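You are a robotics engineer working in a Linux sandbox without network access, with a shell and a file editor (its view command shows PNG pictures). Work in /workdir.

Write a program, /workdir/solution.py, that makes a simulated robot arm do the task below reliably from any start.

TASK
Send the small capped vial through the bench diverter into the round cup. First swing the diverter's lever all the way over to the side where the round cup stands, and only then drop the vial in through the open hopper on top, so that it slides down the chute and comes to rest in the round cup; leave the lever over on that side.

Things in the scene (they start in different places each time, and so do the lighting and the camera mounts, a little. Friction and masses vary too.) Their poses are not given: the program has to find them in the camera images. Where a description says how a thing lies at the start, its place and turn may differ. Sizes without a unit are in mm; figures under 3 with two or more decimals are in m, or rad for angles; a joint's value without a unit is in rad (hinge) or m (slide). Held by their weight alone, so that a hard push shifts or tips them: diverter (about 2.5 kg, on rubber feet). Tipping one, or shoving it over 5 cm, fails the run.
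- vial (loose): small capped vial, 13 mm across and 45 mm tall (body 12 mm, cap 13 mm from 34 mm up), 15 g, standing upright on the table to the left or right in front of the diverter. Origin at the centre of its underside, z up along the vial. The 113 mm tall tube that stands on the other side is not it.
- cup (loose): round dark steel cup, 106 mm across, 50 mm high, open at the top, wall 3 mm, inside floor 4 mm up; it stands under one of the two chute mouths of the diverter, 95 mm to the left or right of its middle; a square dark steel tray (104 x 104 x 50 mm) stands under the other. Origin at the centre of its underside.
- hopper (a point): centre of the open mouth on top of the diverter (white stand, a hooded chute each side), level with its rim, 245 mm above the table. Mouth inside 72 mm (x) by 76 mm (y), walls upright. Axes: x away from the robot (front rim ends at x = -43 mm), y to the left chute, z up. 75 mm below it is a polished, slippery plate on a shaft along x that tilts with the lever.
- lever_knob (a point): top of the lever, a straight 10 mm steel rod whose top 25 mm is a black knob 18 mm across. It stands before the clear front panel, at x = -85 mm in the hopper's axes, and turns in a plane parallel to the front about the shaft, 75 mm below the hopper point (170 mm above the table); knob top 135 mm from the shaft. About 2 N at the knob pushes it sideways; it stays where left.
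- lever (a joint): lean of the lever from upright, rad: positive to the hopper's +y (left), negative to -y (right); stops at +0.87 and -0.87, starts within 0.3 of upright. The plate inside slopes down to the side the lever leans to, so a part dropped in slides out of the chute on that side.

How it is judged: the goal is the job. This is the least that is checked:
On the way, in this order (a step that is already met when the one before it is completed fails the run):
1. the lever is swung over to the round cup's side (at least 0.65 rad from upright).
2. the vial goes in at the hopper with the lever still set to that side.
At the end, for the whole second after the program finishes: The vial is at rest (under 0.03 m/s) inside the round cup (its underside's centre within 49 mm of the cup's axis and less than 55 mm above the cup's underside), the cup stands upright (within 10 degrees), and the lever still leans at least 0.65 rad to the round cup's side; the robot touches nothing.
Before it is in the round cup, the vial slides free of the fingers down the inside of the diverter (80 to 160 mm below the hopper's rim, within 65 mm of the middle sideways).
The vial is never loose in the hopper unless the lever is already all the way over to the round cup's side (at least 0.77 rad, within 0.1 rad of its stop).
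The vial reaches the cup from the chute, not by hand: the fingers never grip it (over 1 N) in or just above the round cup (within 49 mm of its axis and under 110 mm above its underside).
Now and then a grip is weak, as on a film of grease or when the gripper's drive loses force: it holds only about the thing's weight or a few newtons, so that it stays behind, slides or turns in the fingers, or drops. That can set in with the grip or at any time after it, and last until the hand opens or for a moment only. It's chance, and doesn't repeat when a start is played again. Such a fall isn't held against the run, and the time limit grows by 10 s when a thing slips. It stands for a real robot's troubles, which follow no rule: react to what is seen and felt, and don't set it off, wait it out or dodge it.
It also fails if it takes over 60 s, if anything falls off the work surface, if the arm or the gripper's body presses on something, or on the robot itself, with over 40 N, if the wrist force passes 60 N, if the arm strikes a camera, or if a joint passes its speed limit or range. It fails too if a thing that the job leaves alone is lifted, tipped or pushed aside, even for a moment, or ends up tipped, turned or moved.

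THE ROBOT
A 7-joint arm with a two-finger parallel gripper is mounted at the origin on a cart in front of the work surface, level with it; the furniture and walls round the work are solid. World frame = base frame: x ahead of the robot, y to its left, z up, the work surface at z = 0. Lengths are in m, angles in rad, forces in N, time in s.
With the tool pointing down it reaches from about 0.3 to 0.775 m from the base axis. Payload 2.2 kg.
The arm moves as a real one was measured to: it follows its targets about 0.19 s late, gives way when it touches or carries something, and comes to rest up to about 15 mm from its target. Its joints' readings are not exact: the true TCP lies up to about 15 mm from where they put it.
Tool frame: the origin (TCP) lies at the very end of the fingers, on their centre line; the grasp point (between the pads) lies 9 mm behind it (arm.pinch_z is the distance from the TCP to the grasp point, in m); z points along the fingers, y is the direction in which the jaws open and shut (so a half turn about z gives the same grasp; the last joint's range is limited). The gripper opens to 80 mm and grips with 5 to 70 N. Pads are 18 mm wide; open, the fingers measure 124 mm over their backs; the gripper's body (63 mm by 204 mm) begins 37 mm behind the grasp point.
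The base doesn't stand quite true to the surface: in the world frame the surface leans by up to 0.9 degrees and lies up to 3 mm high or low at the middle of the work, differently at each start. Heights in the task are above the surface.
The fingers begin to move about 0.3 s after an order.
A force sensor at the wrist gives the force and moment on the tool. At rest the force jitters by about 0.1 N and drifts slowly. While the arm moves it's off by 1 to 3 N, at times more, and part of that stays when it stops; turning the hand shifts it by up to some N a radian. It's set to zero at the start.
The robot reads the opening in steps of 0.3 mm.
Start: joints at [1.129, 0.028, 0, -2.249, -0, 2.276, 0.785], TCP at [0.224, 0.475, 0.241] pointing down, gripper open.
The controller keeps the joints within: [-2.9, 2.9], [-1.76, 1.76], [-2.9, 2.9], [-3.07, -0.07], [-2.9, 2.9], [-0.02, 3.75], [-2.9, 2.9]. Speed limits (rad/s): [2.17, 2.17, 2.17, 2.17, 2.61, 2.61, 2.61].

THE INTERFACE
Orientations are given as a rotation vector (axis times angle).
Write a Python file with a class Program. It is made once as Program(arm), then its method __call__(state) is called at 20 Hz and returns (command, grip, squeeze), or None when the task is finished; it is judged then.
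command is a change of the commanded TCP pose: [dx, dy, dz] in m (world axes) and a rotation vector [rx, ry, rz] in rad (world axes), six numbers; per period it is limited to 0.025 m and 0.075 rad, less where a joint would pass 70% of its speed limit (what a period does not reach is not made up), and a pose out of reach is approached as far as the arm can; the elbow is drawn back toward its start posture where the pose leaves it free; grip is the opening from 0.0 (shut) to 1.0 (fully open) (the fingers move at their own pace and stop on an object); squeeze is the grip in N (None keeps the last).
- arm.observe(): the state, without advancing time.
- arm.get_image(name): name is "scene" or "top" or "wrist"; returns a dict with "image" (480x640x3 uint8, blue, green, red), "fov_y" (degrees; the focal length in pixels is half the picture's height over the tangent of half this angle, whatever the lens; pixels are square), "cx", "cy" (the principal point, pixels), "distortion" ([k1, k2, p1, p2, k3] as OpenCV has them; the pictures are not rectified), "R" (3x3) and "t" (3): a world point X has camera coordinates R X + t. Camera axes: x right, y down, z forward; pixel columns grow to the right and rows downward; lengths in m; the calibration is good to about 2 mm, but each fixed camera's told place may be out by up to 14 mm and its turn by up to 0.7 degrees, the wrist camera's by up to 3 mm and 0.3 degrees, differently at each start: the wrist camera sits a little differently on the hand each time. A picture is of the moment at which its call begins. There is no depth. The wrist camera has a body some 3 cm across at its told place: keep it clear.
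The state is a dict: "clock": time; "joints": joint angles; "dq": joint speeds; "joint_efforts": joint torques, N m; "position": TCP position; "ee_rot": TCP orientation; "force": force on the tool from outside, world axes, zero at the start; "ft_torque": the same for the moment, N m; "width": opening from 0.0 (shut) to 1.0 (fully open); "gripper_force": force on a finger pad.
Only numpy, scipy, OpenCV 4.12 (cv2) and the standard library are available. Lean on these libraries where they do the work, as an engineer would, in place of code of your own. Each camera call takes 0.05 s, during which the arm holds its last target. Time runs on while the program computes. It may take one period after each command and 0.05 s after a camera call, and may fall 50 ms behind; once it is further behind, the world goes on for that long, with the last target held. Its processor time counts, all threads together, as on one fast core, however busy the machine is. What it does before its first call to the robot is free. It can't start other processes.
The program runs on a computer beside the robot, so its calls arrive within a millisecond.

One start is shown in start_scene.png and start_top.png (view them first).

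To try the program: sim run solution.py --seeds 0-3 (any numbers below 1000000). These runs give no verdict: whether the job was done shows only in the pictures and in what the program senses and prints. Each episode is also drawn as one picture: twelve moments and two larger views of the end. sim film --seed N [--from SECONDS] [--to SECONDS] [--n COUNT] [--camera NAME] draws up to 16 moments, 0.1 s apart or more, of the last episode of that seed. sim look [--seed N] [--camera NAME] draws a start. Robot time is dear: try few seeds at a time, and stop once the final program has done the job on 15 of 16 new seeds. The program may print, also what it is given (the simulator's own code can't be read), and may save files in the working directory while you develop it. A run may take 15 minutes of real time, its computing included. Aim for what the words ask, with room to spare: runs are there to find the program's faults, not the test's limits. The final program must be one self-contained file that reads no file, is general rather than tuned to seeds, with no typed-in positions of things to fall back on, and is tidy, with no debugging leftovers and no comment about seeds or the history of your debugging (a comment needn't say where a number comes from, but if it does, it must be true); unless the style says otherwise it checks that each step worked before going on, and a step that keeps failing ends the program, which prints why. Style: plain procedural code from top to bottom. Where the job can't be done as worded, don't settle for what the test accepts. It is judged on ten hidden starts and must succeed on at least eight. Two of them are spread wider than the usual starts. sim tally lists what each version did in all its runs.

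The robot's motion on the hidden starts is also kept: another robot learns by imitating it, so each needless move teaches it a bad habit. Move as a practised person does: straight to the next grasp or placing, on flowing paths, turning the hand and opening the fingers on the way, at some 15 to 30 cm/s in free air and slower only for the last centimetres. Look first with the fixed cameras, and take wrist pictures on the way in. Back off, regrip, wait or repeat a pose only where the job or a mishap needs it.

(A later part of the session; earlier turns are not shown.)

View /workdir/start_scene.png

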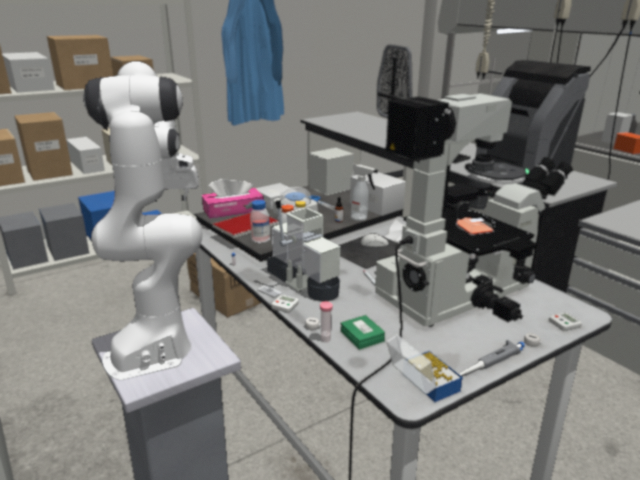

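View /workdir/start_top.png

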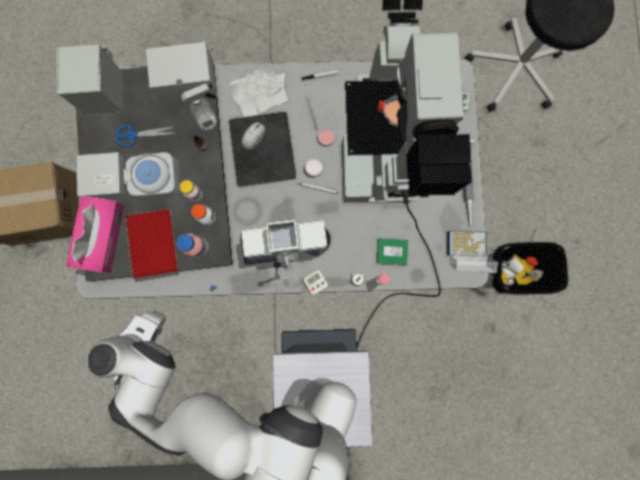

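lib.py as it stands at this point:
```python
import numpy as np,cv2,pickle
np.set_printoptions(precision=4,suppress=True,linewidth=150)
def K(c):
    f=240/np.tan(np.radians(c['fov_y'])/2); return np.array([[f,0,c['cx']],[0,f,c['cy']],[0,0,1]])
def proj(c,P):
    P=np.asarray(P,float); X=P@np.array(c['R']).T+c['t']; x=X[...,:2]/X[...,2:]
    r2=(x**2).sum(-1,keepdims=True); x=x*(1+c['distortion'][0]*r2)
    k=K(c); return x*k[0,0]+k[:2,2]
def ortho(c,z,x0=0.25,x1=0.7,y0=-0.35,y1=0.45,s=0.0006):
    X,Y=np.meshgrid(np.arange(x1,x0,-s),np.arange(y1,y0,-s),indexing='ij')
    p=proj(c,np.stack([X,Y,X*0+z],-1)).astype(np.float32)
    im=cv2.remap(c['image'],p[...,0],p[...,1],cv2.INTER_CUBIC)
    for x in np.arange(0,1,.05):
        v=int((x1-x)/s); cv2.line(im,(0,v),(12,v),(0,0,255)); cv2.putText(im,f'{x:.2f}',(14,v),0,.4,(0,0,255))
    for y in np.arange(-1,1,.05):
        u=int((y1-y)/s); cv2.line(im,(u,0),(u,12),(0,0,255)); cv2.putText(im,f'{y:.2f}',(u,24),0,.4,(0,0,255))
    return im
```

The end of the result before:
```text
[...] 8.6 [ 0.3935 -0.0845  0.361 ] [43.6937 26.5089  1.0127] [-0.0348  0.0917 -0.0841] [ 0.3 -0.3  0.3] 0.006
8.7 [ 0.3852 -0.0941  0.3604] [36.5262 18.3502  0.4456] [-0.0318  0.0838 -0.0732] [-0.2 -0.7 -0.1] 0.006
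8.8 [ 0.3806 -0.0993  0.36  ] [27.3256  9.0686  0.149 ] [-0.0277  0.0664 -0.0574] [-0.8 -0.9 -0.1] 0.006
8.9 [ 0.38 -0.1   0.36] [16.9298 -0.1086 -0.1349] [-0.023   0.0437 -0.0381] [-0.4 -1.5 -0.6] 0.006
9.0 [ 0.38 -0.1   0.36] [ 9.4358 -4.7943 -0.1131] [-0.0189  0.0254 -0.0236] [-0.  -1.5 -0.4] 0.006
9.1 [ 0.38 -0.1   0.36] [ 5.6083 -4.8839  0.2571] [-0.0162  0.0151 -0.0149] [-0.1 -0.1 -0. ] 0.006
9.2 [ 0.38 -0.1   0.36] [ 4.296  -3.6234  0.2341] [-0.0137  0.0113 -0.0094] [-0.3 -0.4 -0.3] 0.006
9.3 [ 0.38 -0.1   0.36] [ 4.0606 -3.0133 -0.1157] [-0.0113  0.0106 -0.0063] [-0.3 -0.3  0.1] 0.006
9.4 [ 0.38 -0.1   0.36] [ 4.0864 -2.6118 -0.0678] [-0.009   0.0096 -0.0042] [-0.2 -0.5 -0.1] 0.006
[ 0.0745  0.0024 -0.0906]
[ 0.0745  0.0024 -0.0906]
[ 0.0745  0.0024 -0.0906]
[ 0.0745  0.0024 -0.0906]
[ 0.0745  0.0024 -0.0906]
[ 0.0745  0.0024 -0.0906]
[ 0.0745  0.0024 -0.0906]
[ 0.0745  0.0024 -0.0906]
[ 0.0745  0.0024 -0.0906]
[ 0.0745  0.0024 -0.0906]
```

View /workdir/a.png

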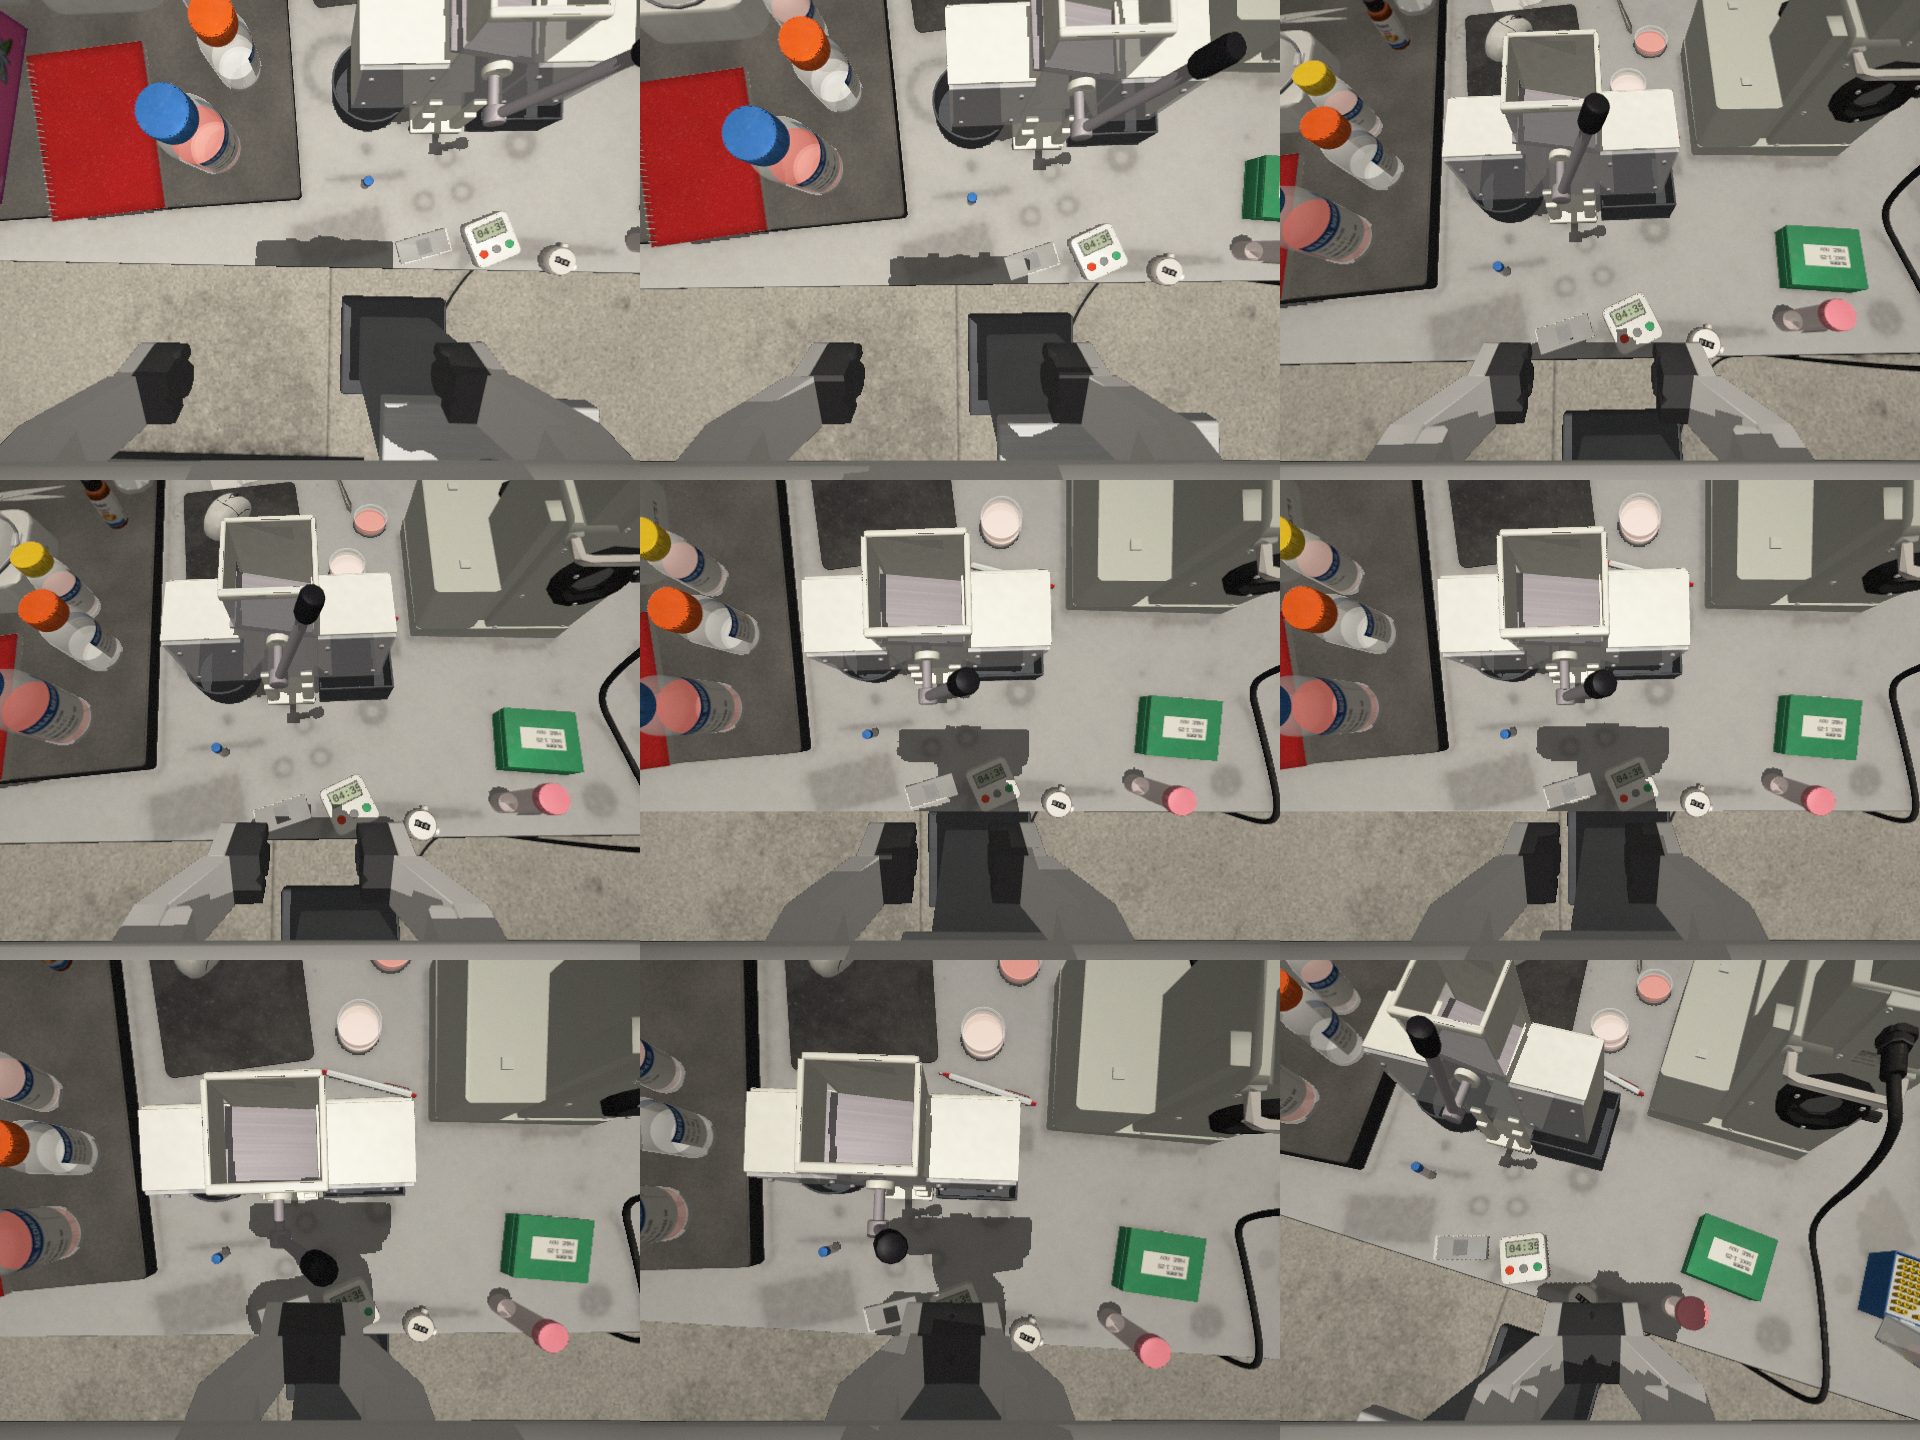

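```bash
cd /workdir; python3 -c "
from lib import *
d,log,ims=pickle.load(open('data/sv0.pkl','rb'))
def cr(i,x,y,w=280,h=230,s=3):
    im=cv2.resize(ims[i][0]['image'][y:y+h,x:x+w],None,fx=s,fy=s,interpolation=cv2.INTER_CUBIC)
    for u in range(0,w,20): cv2.putText(im,str(x+u),(u*s,12),0,.4,(0,0,255)); cv2.line(im,(u*s+1,0),(u*s+1,20),(0,0,255))
    for v in range(0,h,20): cv2.putText(im,str(y+v),(0,v*s),0,.4,(0,0,255)); cv2.line(im,(0,v*s+1),(20,v*s+1),(0,0,255))
    return im
cv2.imwrite('a.png',np.vstack([np.hstack([cr(4,140,20),cr(6,140,20)]),np.hstack([cr(8,100,80),cr(9,70,0)])]))
"
```

View /workdir/a.png

View /workdir/pics/film_3_3.png

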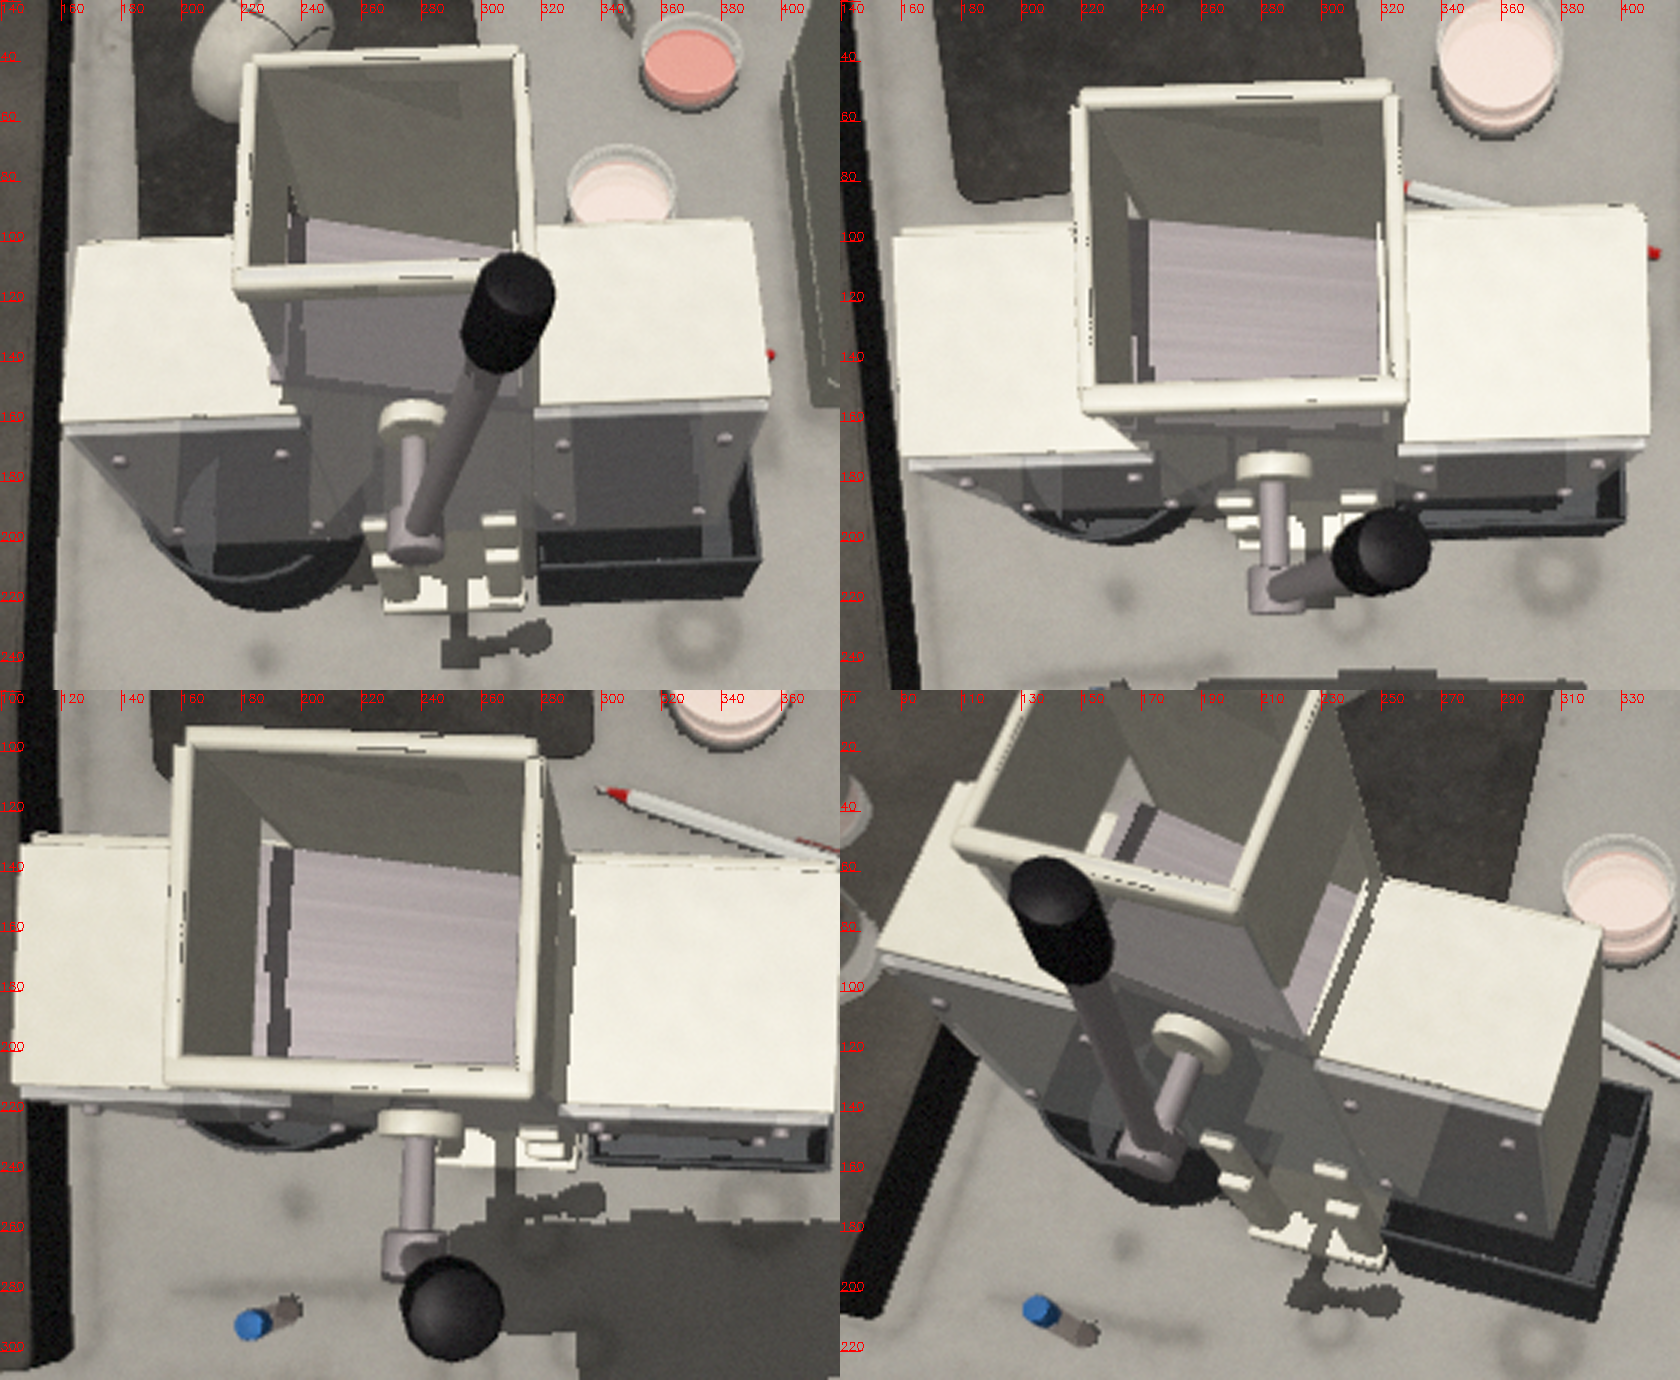

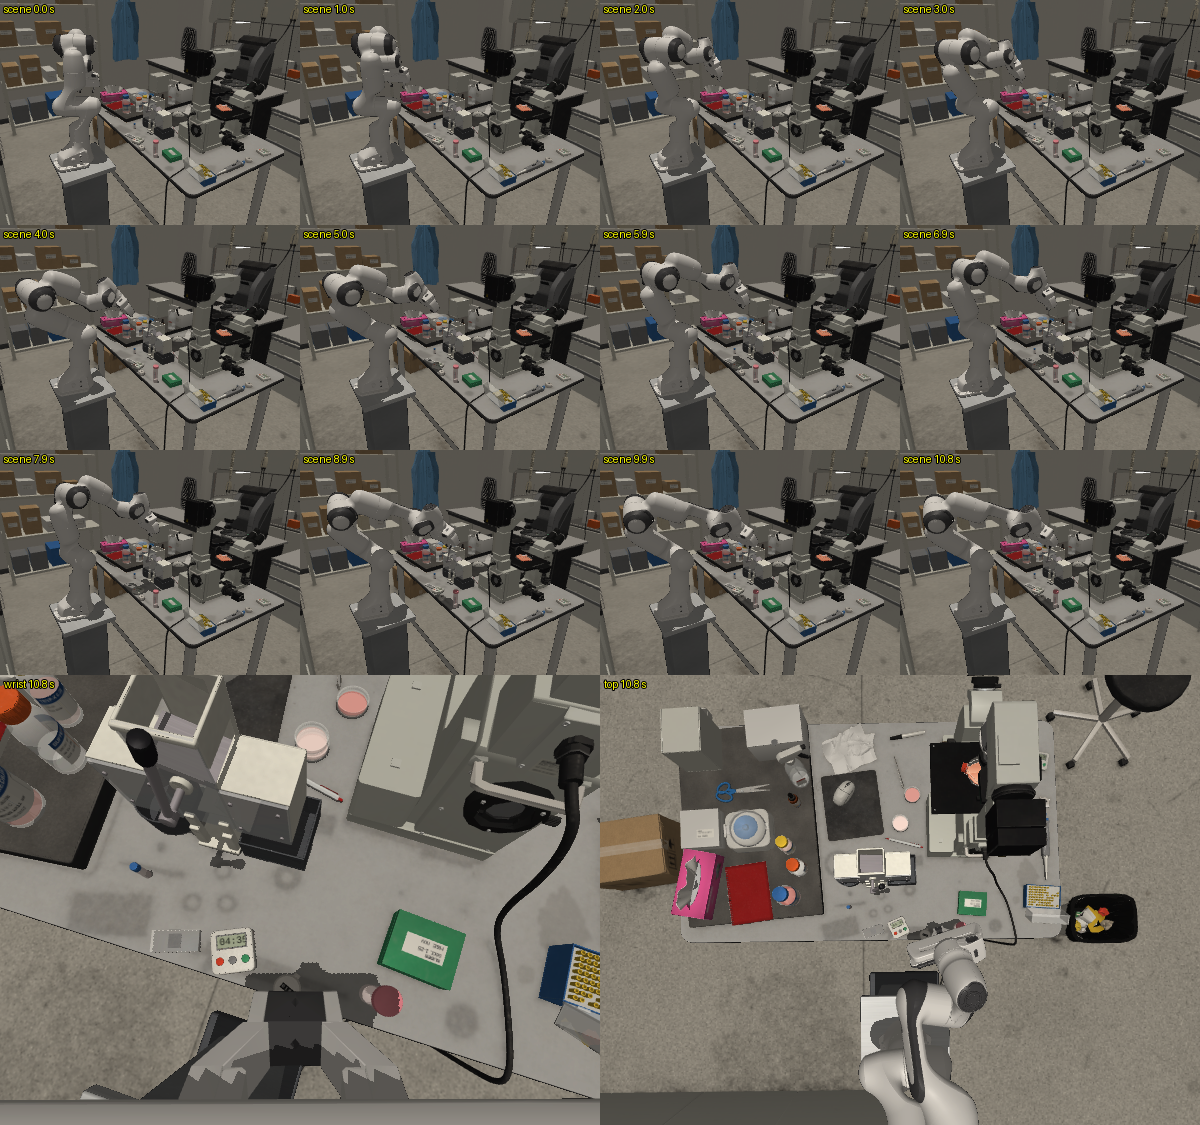

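```bash
cd /workdir; cat >> lib.py <<E
def ray(c,uv):
    x=cv2.undistortPoints(np.array([[uv]],float),K(c),np.array(c['distortion']))[0,0]
    R=np.array(c['R']); d=R.T@np.r_[x,1]; return -R.T@c['t'], d/np.linalg.norm(d)
def tri(cs,uvs):
    A=0;b=0
    for c,uv in zip(cs,uvs):
        o,d=ray(c,uv); M=np.eye(3)-np.outer(d,d); A=A+M; b=b+M@o
    P=np.linalg.solve(A,b); return P,np.array([proj(c,P)-uv for c,uv in zip(cs,uvs)]).ravel().round(1)
E
python3 -c "
from lib import *
d,log,ims=pickle.load(open('data/sv0.pkl','rb'))
off={4:(140,20,0,0),6:(140,20,840,0),8:(100,80,0,690),9:(70,0,840,690)}
def T(n,D):
    P,e=tri([ims[i][0] for i in D],[np.array([off[i][0]+(p[0]-off[i][2]-1)/3,off[i][1]+(p[1]-off[i][3]-1)/3]) for i,p in D.items()]); print(n,P,e)
T('rim in BL',{4:(257,69),6:(1087,108),8:(191,746)})
T('rim in BR',{4:(513,60),6:(1386,98),8:(527,757)})
T('rim in FL',{4:(249,266),6:(1094,383),8:(183,1054),9:(975,828)})
T('rim in FR',{6:(1392,374),8:(519,1066),9:(1230,885)})
T('rim out FL',{4:(233,297),6:(1081,413),8:(164,1085),9:(951,846)})
T('rim out FR',{6:(1409,403),8:(533,1099),9:(1242,913)})
T('hood L back out',{4:(78,243),6:(893,233),8:(22,838),9:(955,783)})
T('hood L front out',{4:(61,421),6:(900,457),8:(12,1085),9:(877,946)})
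T('hood R back out',{4:(750,219),6:(1645,207),9:(1602,930)})
T('hood R front out',{4:(770,396),6:(1650,435),9:(1543,1110)})
T('hood R front in',{4:(535,406),6:(1399,443),8:(567,1103),9:(1318,1056)})
T('hood R back in',{8:(575,855),9:(1382,877)})
T('knob top',{4:(518,285),6:(1394,548),8:(456,1312),9:(1050,890)})
T('vial',{8:(250,1325),9:(1037,1309)})
"
for s in $(seq 4 27); do sim look --seed $s --camera top; done >/dev/null; ls pics
python3 -c "
import cv2,numpy as np
t=[cv2.resize(cv2.imread(f'pics/look_{i}.png')[180:310,175:425],None,fx=1.9,fy=1.9,interpolation=cv2.INTER_CUBIC) for i in range(13,37)]
cv2.imwrite('a.png',np.vstack([np.hstack(t[i:i+4]) for i in range(0,24,4)]))"
```

```text
rim in BL [0.6384 0.1308 0.2488] [ 4.   0.6 -3.3  1.4 -1.7 -1.8]
rim in BR [0.6398 0.0533 0.2507] [ 3.9 -0.1 -3.3  1.2 -1.4 -1.2]
rim in FL [0.5684 0.1301 0.2421] [ 3.9  4.2 -2.   2.  -1.2 -2.  -0.8 -4.7]
rim in FR [0.5692 0.0505 0.2435] [-1.5  3.1 -0.1 -0.4  2.  -2.2]
rim out FL [0.5608 0.1347 0.2402] [ 3.9  2.7 -2.7  2.1 -1.  -1.7 -0.3 -3.2]
rim out FR [0.5624 0.0461 0.2414] [-1.6  2.7  1.2 -1.   0.8 -1.7]
hood L back out [0.6424 0.2209 0.1648] [ 3.8  4.  -2.6  2.1 -1.3 -1.   0.4 -4.9]
hood L front out [0.566  0.2178 0.1644] [ 3.9  3.3 -1.6  1.7 -1.1 -2.  -1.1 -3.3]
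hood R back out [ 0.6482 -0.035   0.1704] [ 2.2  2.8 -3.5  2.   1.5 -4.9]
hood R front out [ 0.5716 -0.0364  0.1705] [ 2.5  2.1 -3.2  1.4  1.2 -3.7]
hood R front in [0.57   0.0467 0.1667] [ 3.6  2.7 -1.6  1.4 -2.4 -1.1  0.6 -3.2]
hood R back in [0.646  0.0487 0.165 ] [-1.9  1.7  1.9 -1. ]
knob top [0.5175 0.0526 0.2984] [ 4.5  3.8 -3.3  1.7 -1.3 -1.2 -0.  -4.9]
vial [0.4761 0.1882 0.0314] [-0.4  0.3  0.5 -0.1]
film_3_3.png
look_1.png
look_10.png
look_11.png
look_12.png
look_13.png
look_14.png
look_15.png
look_16.png
look_17.png
look_18.png
look_19.png
look_2.png
look_20.png
look_21.png
look_22.png
look_23.png
look_24.png
look_25.png
look_26.png
look_27.png
look_28.png
look_29.png
look_3.png
look_30.png
look_31.png
look_32.png
look_33.png
look_34.png
look_35.png
look_36.png
look_4.png
look_5.png
look_6.png
look_7.png
look_8.png
look_9.png
```

View /workdir/a.png

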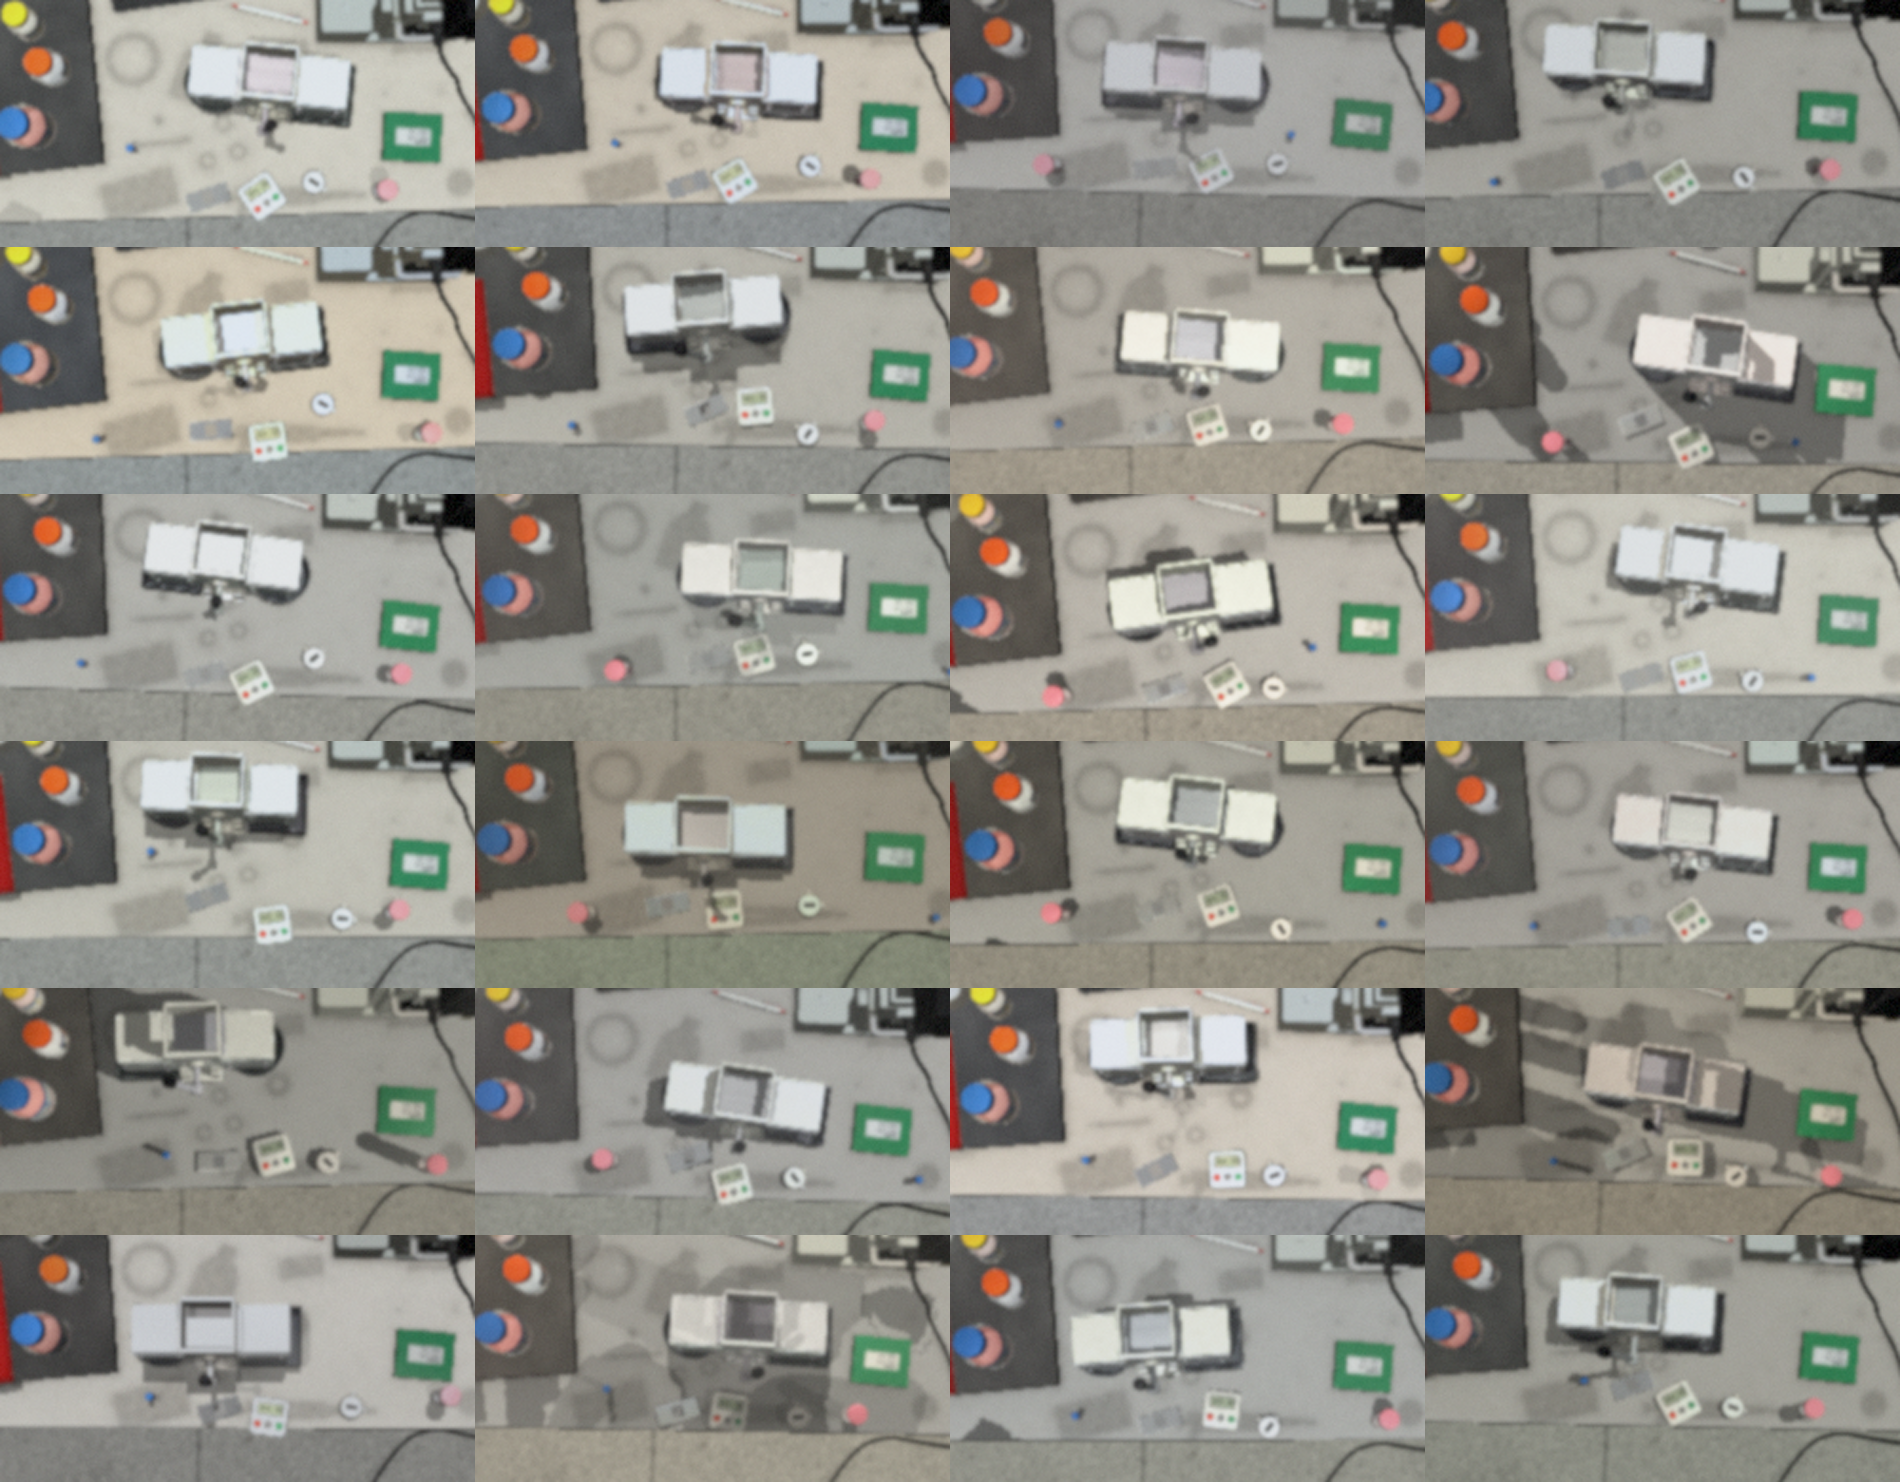

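```bash
cd /workdir; cat > per.py <<'E'
import cv2
import numpy as np
from scipy.ndimage import map_coordinates
from scipy.optimize import least_squares
from scipy.spatial.transform import Rotation
from types import SimpleNamespace

RIM_HEIGHT = 0.245
SHAFT = np.array([-0.085, 0.0, -0.075])
LEVER_LENGTH = 0.135
DIM = dict(hz=-0.079, hy=0.128, hf=-0.041, hb=0.041, rf=-0.043, rb=0.043, ry=0.0435, ix=0.036, iy=0.038)

def outline(D=DIM):
    segs = [((D['rf'], -.036), (D['rf'], .036), 0, (1, 0)), ((D['rb'], -.036), (D['rb'], .036), 0, (-1, 0)),
            ((-D['ix'], -.033), (-D['ix'], .033), 0, (-1, 0)), ((D['ix'], -.033), (D['ix'], .033), 0, (1, 0))]
    for s in (1, -1):
        segs += [((-.031, s*D['iy']), (.031, s*D['iy']), 0, (0, s)),
                 ((-.032, s*D['hy']), (.035, s*D['hy']), D['hz'], (0, -s)),
                 ((D['hf'], s*.055), (D['hf'], s*.122), D['hz'], (1, 0)),
                 ((D['hb'], s*.055), (D['hb'], s*.122), D['hz'], (-1, 0))]
    P = np.concatenate([np.linspace((*a, z), (*b, z), 10) for a, b, z, n in segs])
    N = np.repeat([(*n, 0.0) for *_, n in segs], 10, axis=0)
    return P, N
EDGE_POINTS, EDGE_NORMALS = outline()

def picture(shot):
    f = 240 / np.tan(np.radians(shot["fov_y"]) / 2)
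    R, t = np.array(shot["R"]), np.array(shot["t"])
    grey = cv2.cvtColor(shot["image"], cv2.COLOR_BGR2GRAY).astype(np.float32)
    return SimpleNamespace(image=shot["image"], tone=cv2.GaussianBlur(np.log(grey + 10), (0, 0), 0.7),grey=cv2.GaussianBlur(grey,(0,0),.7), R=R, t=t, eye=-R.T @ t, f=f,
        K=np.array([[f, 0, shot["cx"]], [0, f, shot["cy"]], [0, 0, 1]]), lens=np.array(shot["distortion"], float))

def project(pic, points):
    X = points @ pic.R.T + pic.t
    x = X[..., :2] / np.maximum(X[..., 2:], 1e-3)
    r2 = np.minimum((x * x).sum(-1, keepdims=True), 2.0)
    return x * (1 + pic.lens[0] * r2) * pic.f + pic.K[:2, 2]

def sample(layer, uv):
    return map_coordinates(layer, [uv[..., 1], uv[..., 0]], order=1, cval=np.nan)

def place(pose, pts):
    return pts @ Rotation.from_rotvec(pose[3:]).as_matrix().T + pose[:3]

def search(pic, centre, reach, yaws, step=0.003):
    n, m = int(reach / step), int(0.145 / step)
    axis = np.arange(-n - m, n + m + 1) * step
    slopes = {}
    for z in np.unique(EDGE_POINTS[:, 2]):
        grid = np.stack(np.meshgrid(axis, axis, [z], indexing="ij"), -1)[:, :, 0] + centre
        flat = cv2.GaussianBlur(sample(pic.tone, project(pic, grid)), (5, 5), 0.9)
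        slopes[z] = np.nan_to_num(np.gradient(flat))
    best = (-np.inf, None)
    for yaw in yaws:
        turn = Rotation.from_rotvec([0, 0, yaw])
        cells = np.rint(turn.apply(EDGE_POINTS)[:, :2] / step).astype(int) + m
        score = np.zeros((2 * n + 1, 2 * n + 1), np.float32)
        N = turn.apply(EDGE_NORMALS).astype(np.float32)
        for k in range(0, len(cells), 10):
            gx, gy = slopes[EDGE_POINTS[k, 2]]
            g = np.tanh((gx * N[k, 0] + gy * N[k, 1]) / 0.06)
            for i, j in cells[k:k + 10]:
                score += g[i:i + 2 * n + 1, j:j + 2 * n + 1]
        i, j = np.unravel_index(score.argmax(), score.shape)
        if score[i, j] > best[0]:
            best = (score[i, j], np.r_[centre + [(i - n) * step, (j - n) * step, 0], 0, 0, yaw])
    return best[1], best[0] / len(EDGE_POINTS)

def edges(pic, pose, span, P=EDGE_POINTS, N=EDGE_NORMALS):
    uv = project(pic, place(pose, P))
    along = project(pic, place(pose, P + 1e-3 * np.cross(N, [0, 0, 1]))) - uv
    inward = project(pic, place(pose, P + 1e-3 * N)) - uv
    normal = along[:, ::-1] * [1, -1] / np.linalg.norm(along, axis=1, keepdims=True)
    normal *= np.sign((normal * inward).sum(1, keepdims=True))
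    offsets = np.arange(-span, span + 0.01, 0.25)
    line = uv[:, None] + offsets[:, None] * normal[:, None]
    a,b=sample(pic.grey, line + 0.75 * normal[:, None]), sample(pic.grey, line - 0.75 * normal[:, None])
    rise = (a-b)/np.mean(a+10,axis=1,keepdims=True)
    seen = np.isfinite(rise).all(1)
    k = np.nan_to_num(rise).argmax(1)
    rows = np.arange(len(k))
    good = seen & (rise[rows, k] > 0.04) & (k > 0) & (k < len(offsets) - 1)
    return line[rows, k], normal, good, seen

def refine(pic, pose, slack):
    prior = pose.copy()
    for span in (6, 3.5, 2.5):
        found, normal, good, seen = edges(pic, pose, span)
        def misfit(p):
            px = ((project(pic, place(p, EDGE_POINTS[good])) - found[good]) * normal[good]).sum(1)
            return np.r_[px, (p - prior) / slack]
        fit = least_squares(misfit, pose, loss="soft_l1", f_scale=0.6, x_scale=0.01, max_nfev=8)
        pose = fit.x
    return pose, (abs(fit.fun[:-6]) < 1.2).sum() / len(EDGE_POINTS)
E
cat > t1.py <<'E'
from lib import *; import per,time
from per import *
d,log,ims=pickle.load(open('data/sv0.pkl','rb'))
def draw(pic,pose,s=2):
    im=cv2.resize(pic.image,None,fx=s,fy=s,interpolation=cv2.INTER_CUBIC)
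    for u in project(pic,place(pose,EDGE_POINTS)): cv2.circle(im,tuple(((u+.5)*s).astype(int)),1,(0,0,255),-1)
    return im
top=picture(d['top']);t=time.time()
pose,sc=search(top,np.array([.57,.03,.245]),.2,np.arange(-.5,.51,.05));print(pose,sc,time.time()-t)
pose,q=refine(top,pose,np.array([.1,.1,.001,.001,.001,1]));print(pose,q,time.time()-t)
out=[];F=[]
for i in range(1,10):
    pic=picture(ims[i][0]);t=time.time()
    p,sc=search(pic,pose[:3],.04,pose[5]+np.arange(-.06,.061,.03));t1=time.time()-t
    p2,q=refine(pic,p,np.array([.1,.1,.01,.01,.01,1]));print(i,p,round(sc,2),p2,q,t1,time.time()-t)
    out.append(draw(pic,p2)[:600,150:790]);F.append((pic,p2))
cv2.imwrite('a.png',np.vstack([np.hstack(out[i:i+3]) for i in (0,3,6)]))
F=F[2:]
D=dict(DIM);keys=[k for k in D if k not in('hy',)]+['hy']
poses=[p for _,p in F]
for it in range(3):
    P,N=outline(D);M=[edges(pic,p,3,P,N) for (pic,_),p in zip(F,poses)]
    def f(x):
        P,N=outline(dict(zip(keys,x)));r=[]
        for k,((pic,_),(fo,n,g,s)) in enumerate(zip(F,M)):
            p=x[len(keys)+6*k:][:6]; r.append(((project(pic,place(p,P[g]))-fo[g])*n[g]).sum(1)); r.append(p[3:5]/.02)
        DD=dict(zip(keys,x)); r.append([(DD['iy']-.038)*1e5,(DD['ry']-.0435)*1e4,(DD['ix']-.036)*1e3])
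        return np.concatenate(r)
    R=least_squares(f,np.r_[[D[k] for k in keys],np.ravel(poses)],loss='soft_l1',f_scale=.5,x_scale=.01)
    D=dict(zip(keys,R.x));poses=R.x[len(keys):].reshape(-1,6);print({k:round(v,4) for k,v in D.items()},np.median(abs(R.fun)))
print(poses)
E
python3 t1.py
```

View /workdir/a.png

```text
[0.6   0.09  0.245 0.    0.    0.05 ] 0.8453742 0.07309961318969727
[ 0.5996  0.0889  0.2448 -0.0001 -0.0001  0.0286] 0.9583333333333334 0.09256219863891602
1 [0.6146 0.0889 0.2448 0.     0.     0.0586] 0.34 [ 0.6083  0.0904  0.2543 -0.0015 -0.031   0.0254] 0.39166666666666666 0.009769201278686523 0.02995753288269043
2 [0.6146 0.0889 0.2448 0.     0.     0.0586] 0.44 [ 0.6082  0.0919  0.2527 -0.0087 -0.0326  0.0212] 0.5333333333333333 0.008836984634399414 0.030862808227539062
3 [0.6086 0.0949 0.2448 0.     0.     0.0586] 0.88 [ 0.6037  0.0951  0.2501  0.0002 -0.0211  0.0332] 0.7666666666666667 0.009501457214355469 0.029290199279785156
4 [0.6086 0.0949 0.2448 0.     0.     0.0286] 0.89 [ 0.6041  0.0947  0.2495 -0.0021 -0.0228  0.0305] 0.7666666666666667 0.009592056274414062 0.02892160415649414
5 [0.6056 0.0889 0.2448 0.     0.     0.0286] 0.91 [ 0.6043  0.0888  0.2505  0.0026 -0.0225  0.0281] 0.8083333333333333 0.00941014289855957 0.031087398529052734
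6 [0.6056 0.0889 0.2448 0.     0.     0.0286] 0.92 [ 0.6045  0.0893  0.2495 -0.0047 -0.0233  0.0256] 0.775 0.009992361068725586 0.02968883514404297
7 [0.6056 0.0889 0.2448 0.     0.     0.0286] 0.89 [ 0.6041  0.0902  0.2475 -0.0135 -0.0214  0.0261] 0.7916666666666666 0.009609222412109375 0.031018733978271484
8 [0.6026 0.0919 0.2448 0.     0.     0.0286] 0.84 [ 0.6031  0.0905  0.2462 -0.0073 -0.022   0.0276] 0.8166666666666667 0.009562253952026367 0.029444217681884766
9 [0.6026 0.0919 0.2448 0.     0.     0.0286] 0.64 [ 0.6026  0.0929  0.2409 -0.0041 -0.0118  0.0334] 0.7 0.009644031524658203 0.028903722763061523
{'hz': np.float64(-0.0766), 'hf': np.float64(-0.0403), 'hb': np.float64(0.0406), 'rf': np.float64(-0.0422), 'rb': np.float64(0.0409), 'ry': np.float64(0.0435), 'ix': np.float64(0.0353), 'iy': np.float64(0.038), 'hy': np.float64(0.1257)} 0.21794828845403508
{'hz': np.float64(-0.0772), 'hf': np.float64(-0.0401), 'hb': np.float64(0.041), 'rf': np.float64(-0.0422), 'rb': np.float64(0.0403), 'ry': np.float64(0.0435), 'ix': np.float64(0.0353), 'iy': np.float64(0.038), 'hy': np.float64(0.1258)} 0.22610673474750873
{'hz': np.float64(-0.0771), 'hf': np.float64(-0.0401), 'hb': np.float64(0.0409), 'rf': np.float64(-0.0422), 'rb': np.float64(0.0404), 'ry': np.float64(0.0435), 'ix': np.float64(0.0353), 'iy': np.float64(0.038), 'hy': np.float64(0.1257)} 0.24068801325791017
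[[ 0.5994  0.0945  0.2541 -0.0004 -0.0161  0.0337]
 [ 0.5999  0.0939  0.2538 -0.002  -0.0175  0.0314]
 [ 0.6029  0.0884  0.2531 -0.0004 -0.017   0.0268]
 [ 0.6027  0.0885  0.2529 -0.0031 -0.0179  0.0265]
 [ 0.6033  0.0893  0.2509 -0.0112 -0.0154  0.0266]
 [ 0.6021  0.0896  0.2499 -0.0106 -0.0161  0.0277]
 [ 0.5989  0.0899  0.2447 -0.0079 -0.0075  0.0308]]
```

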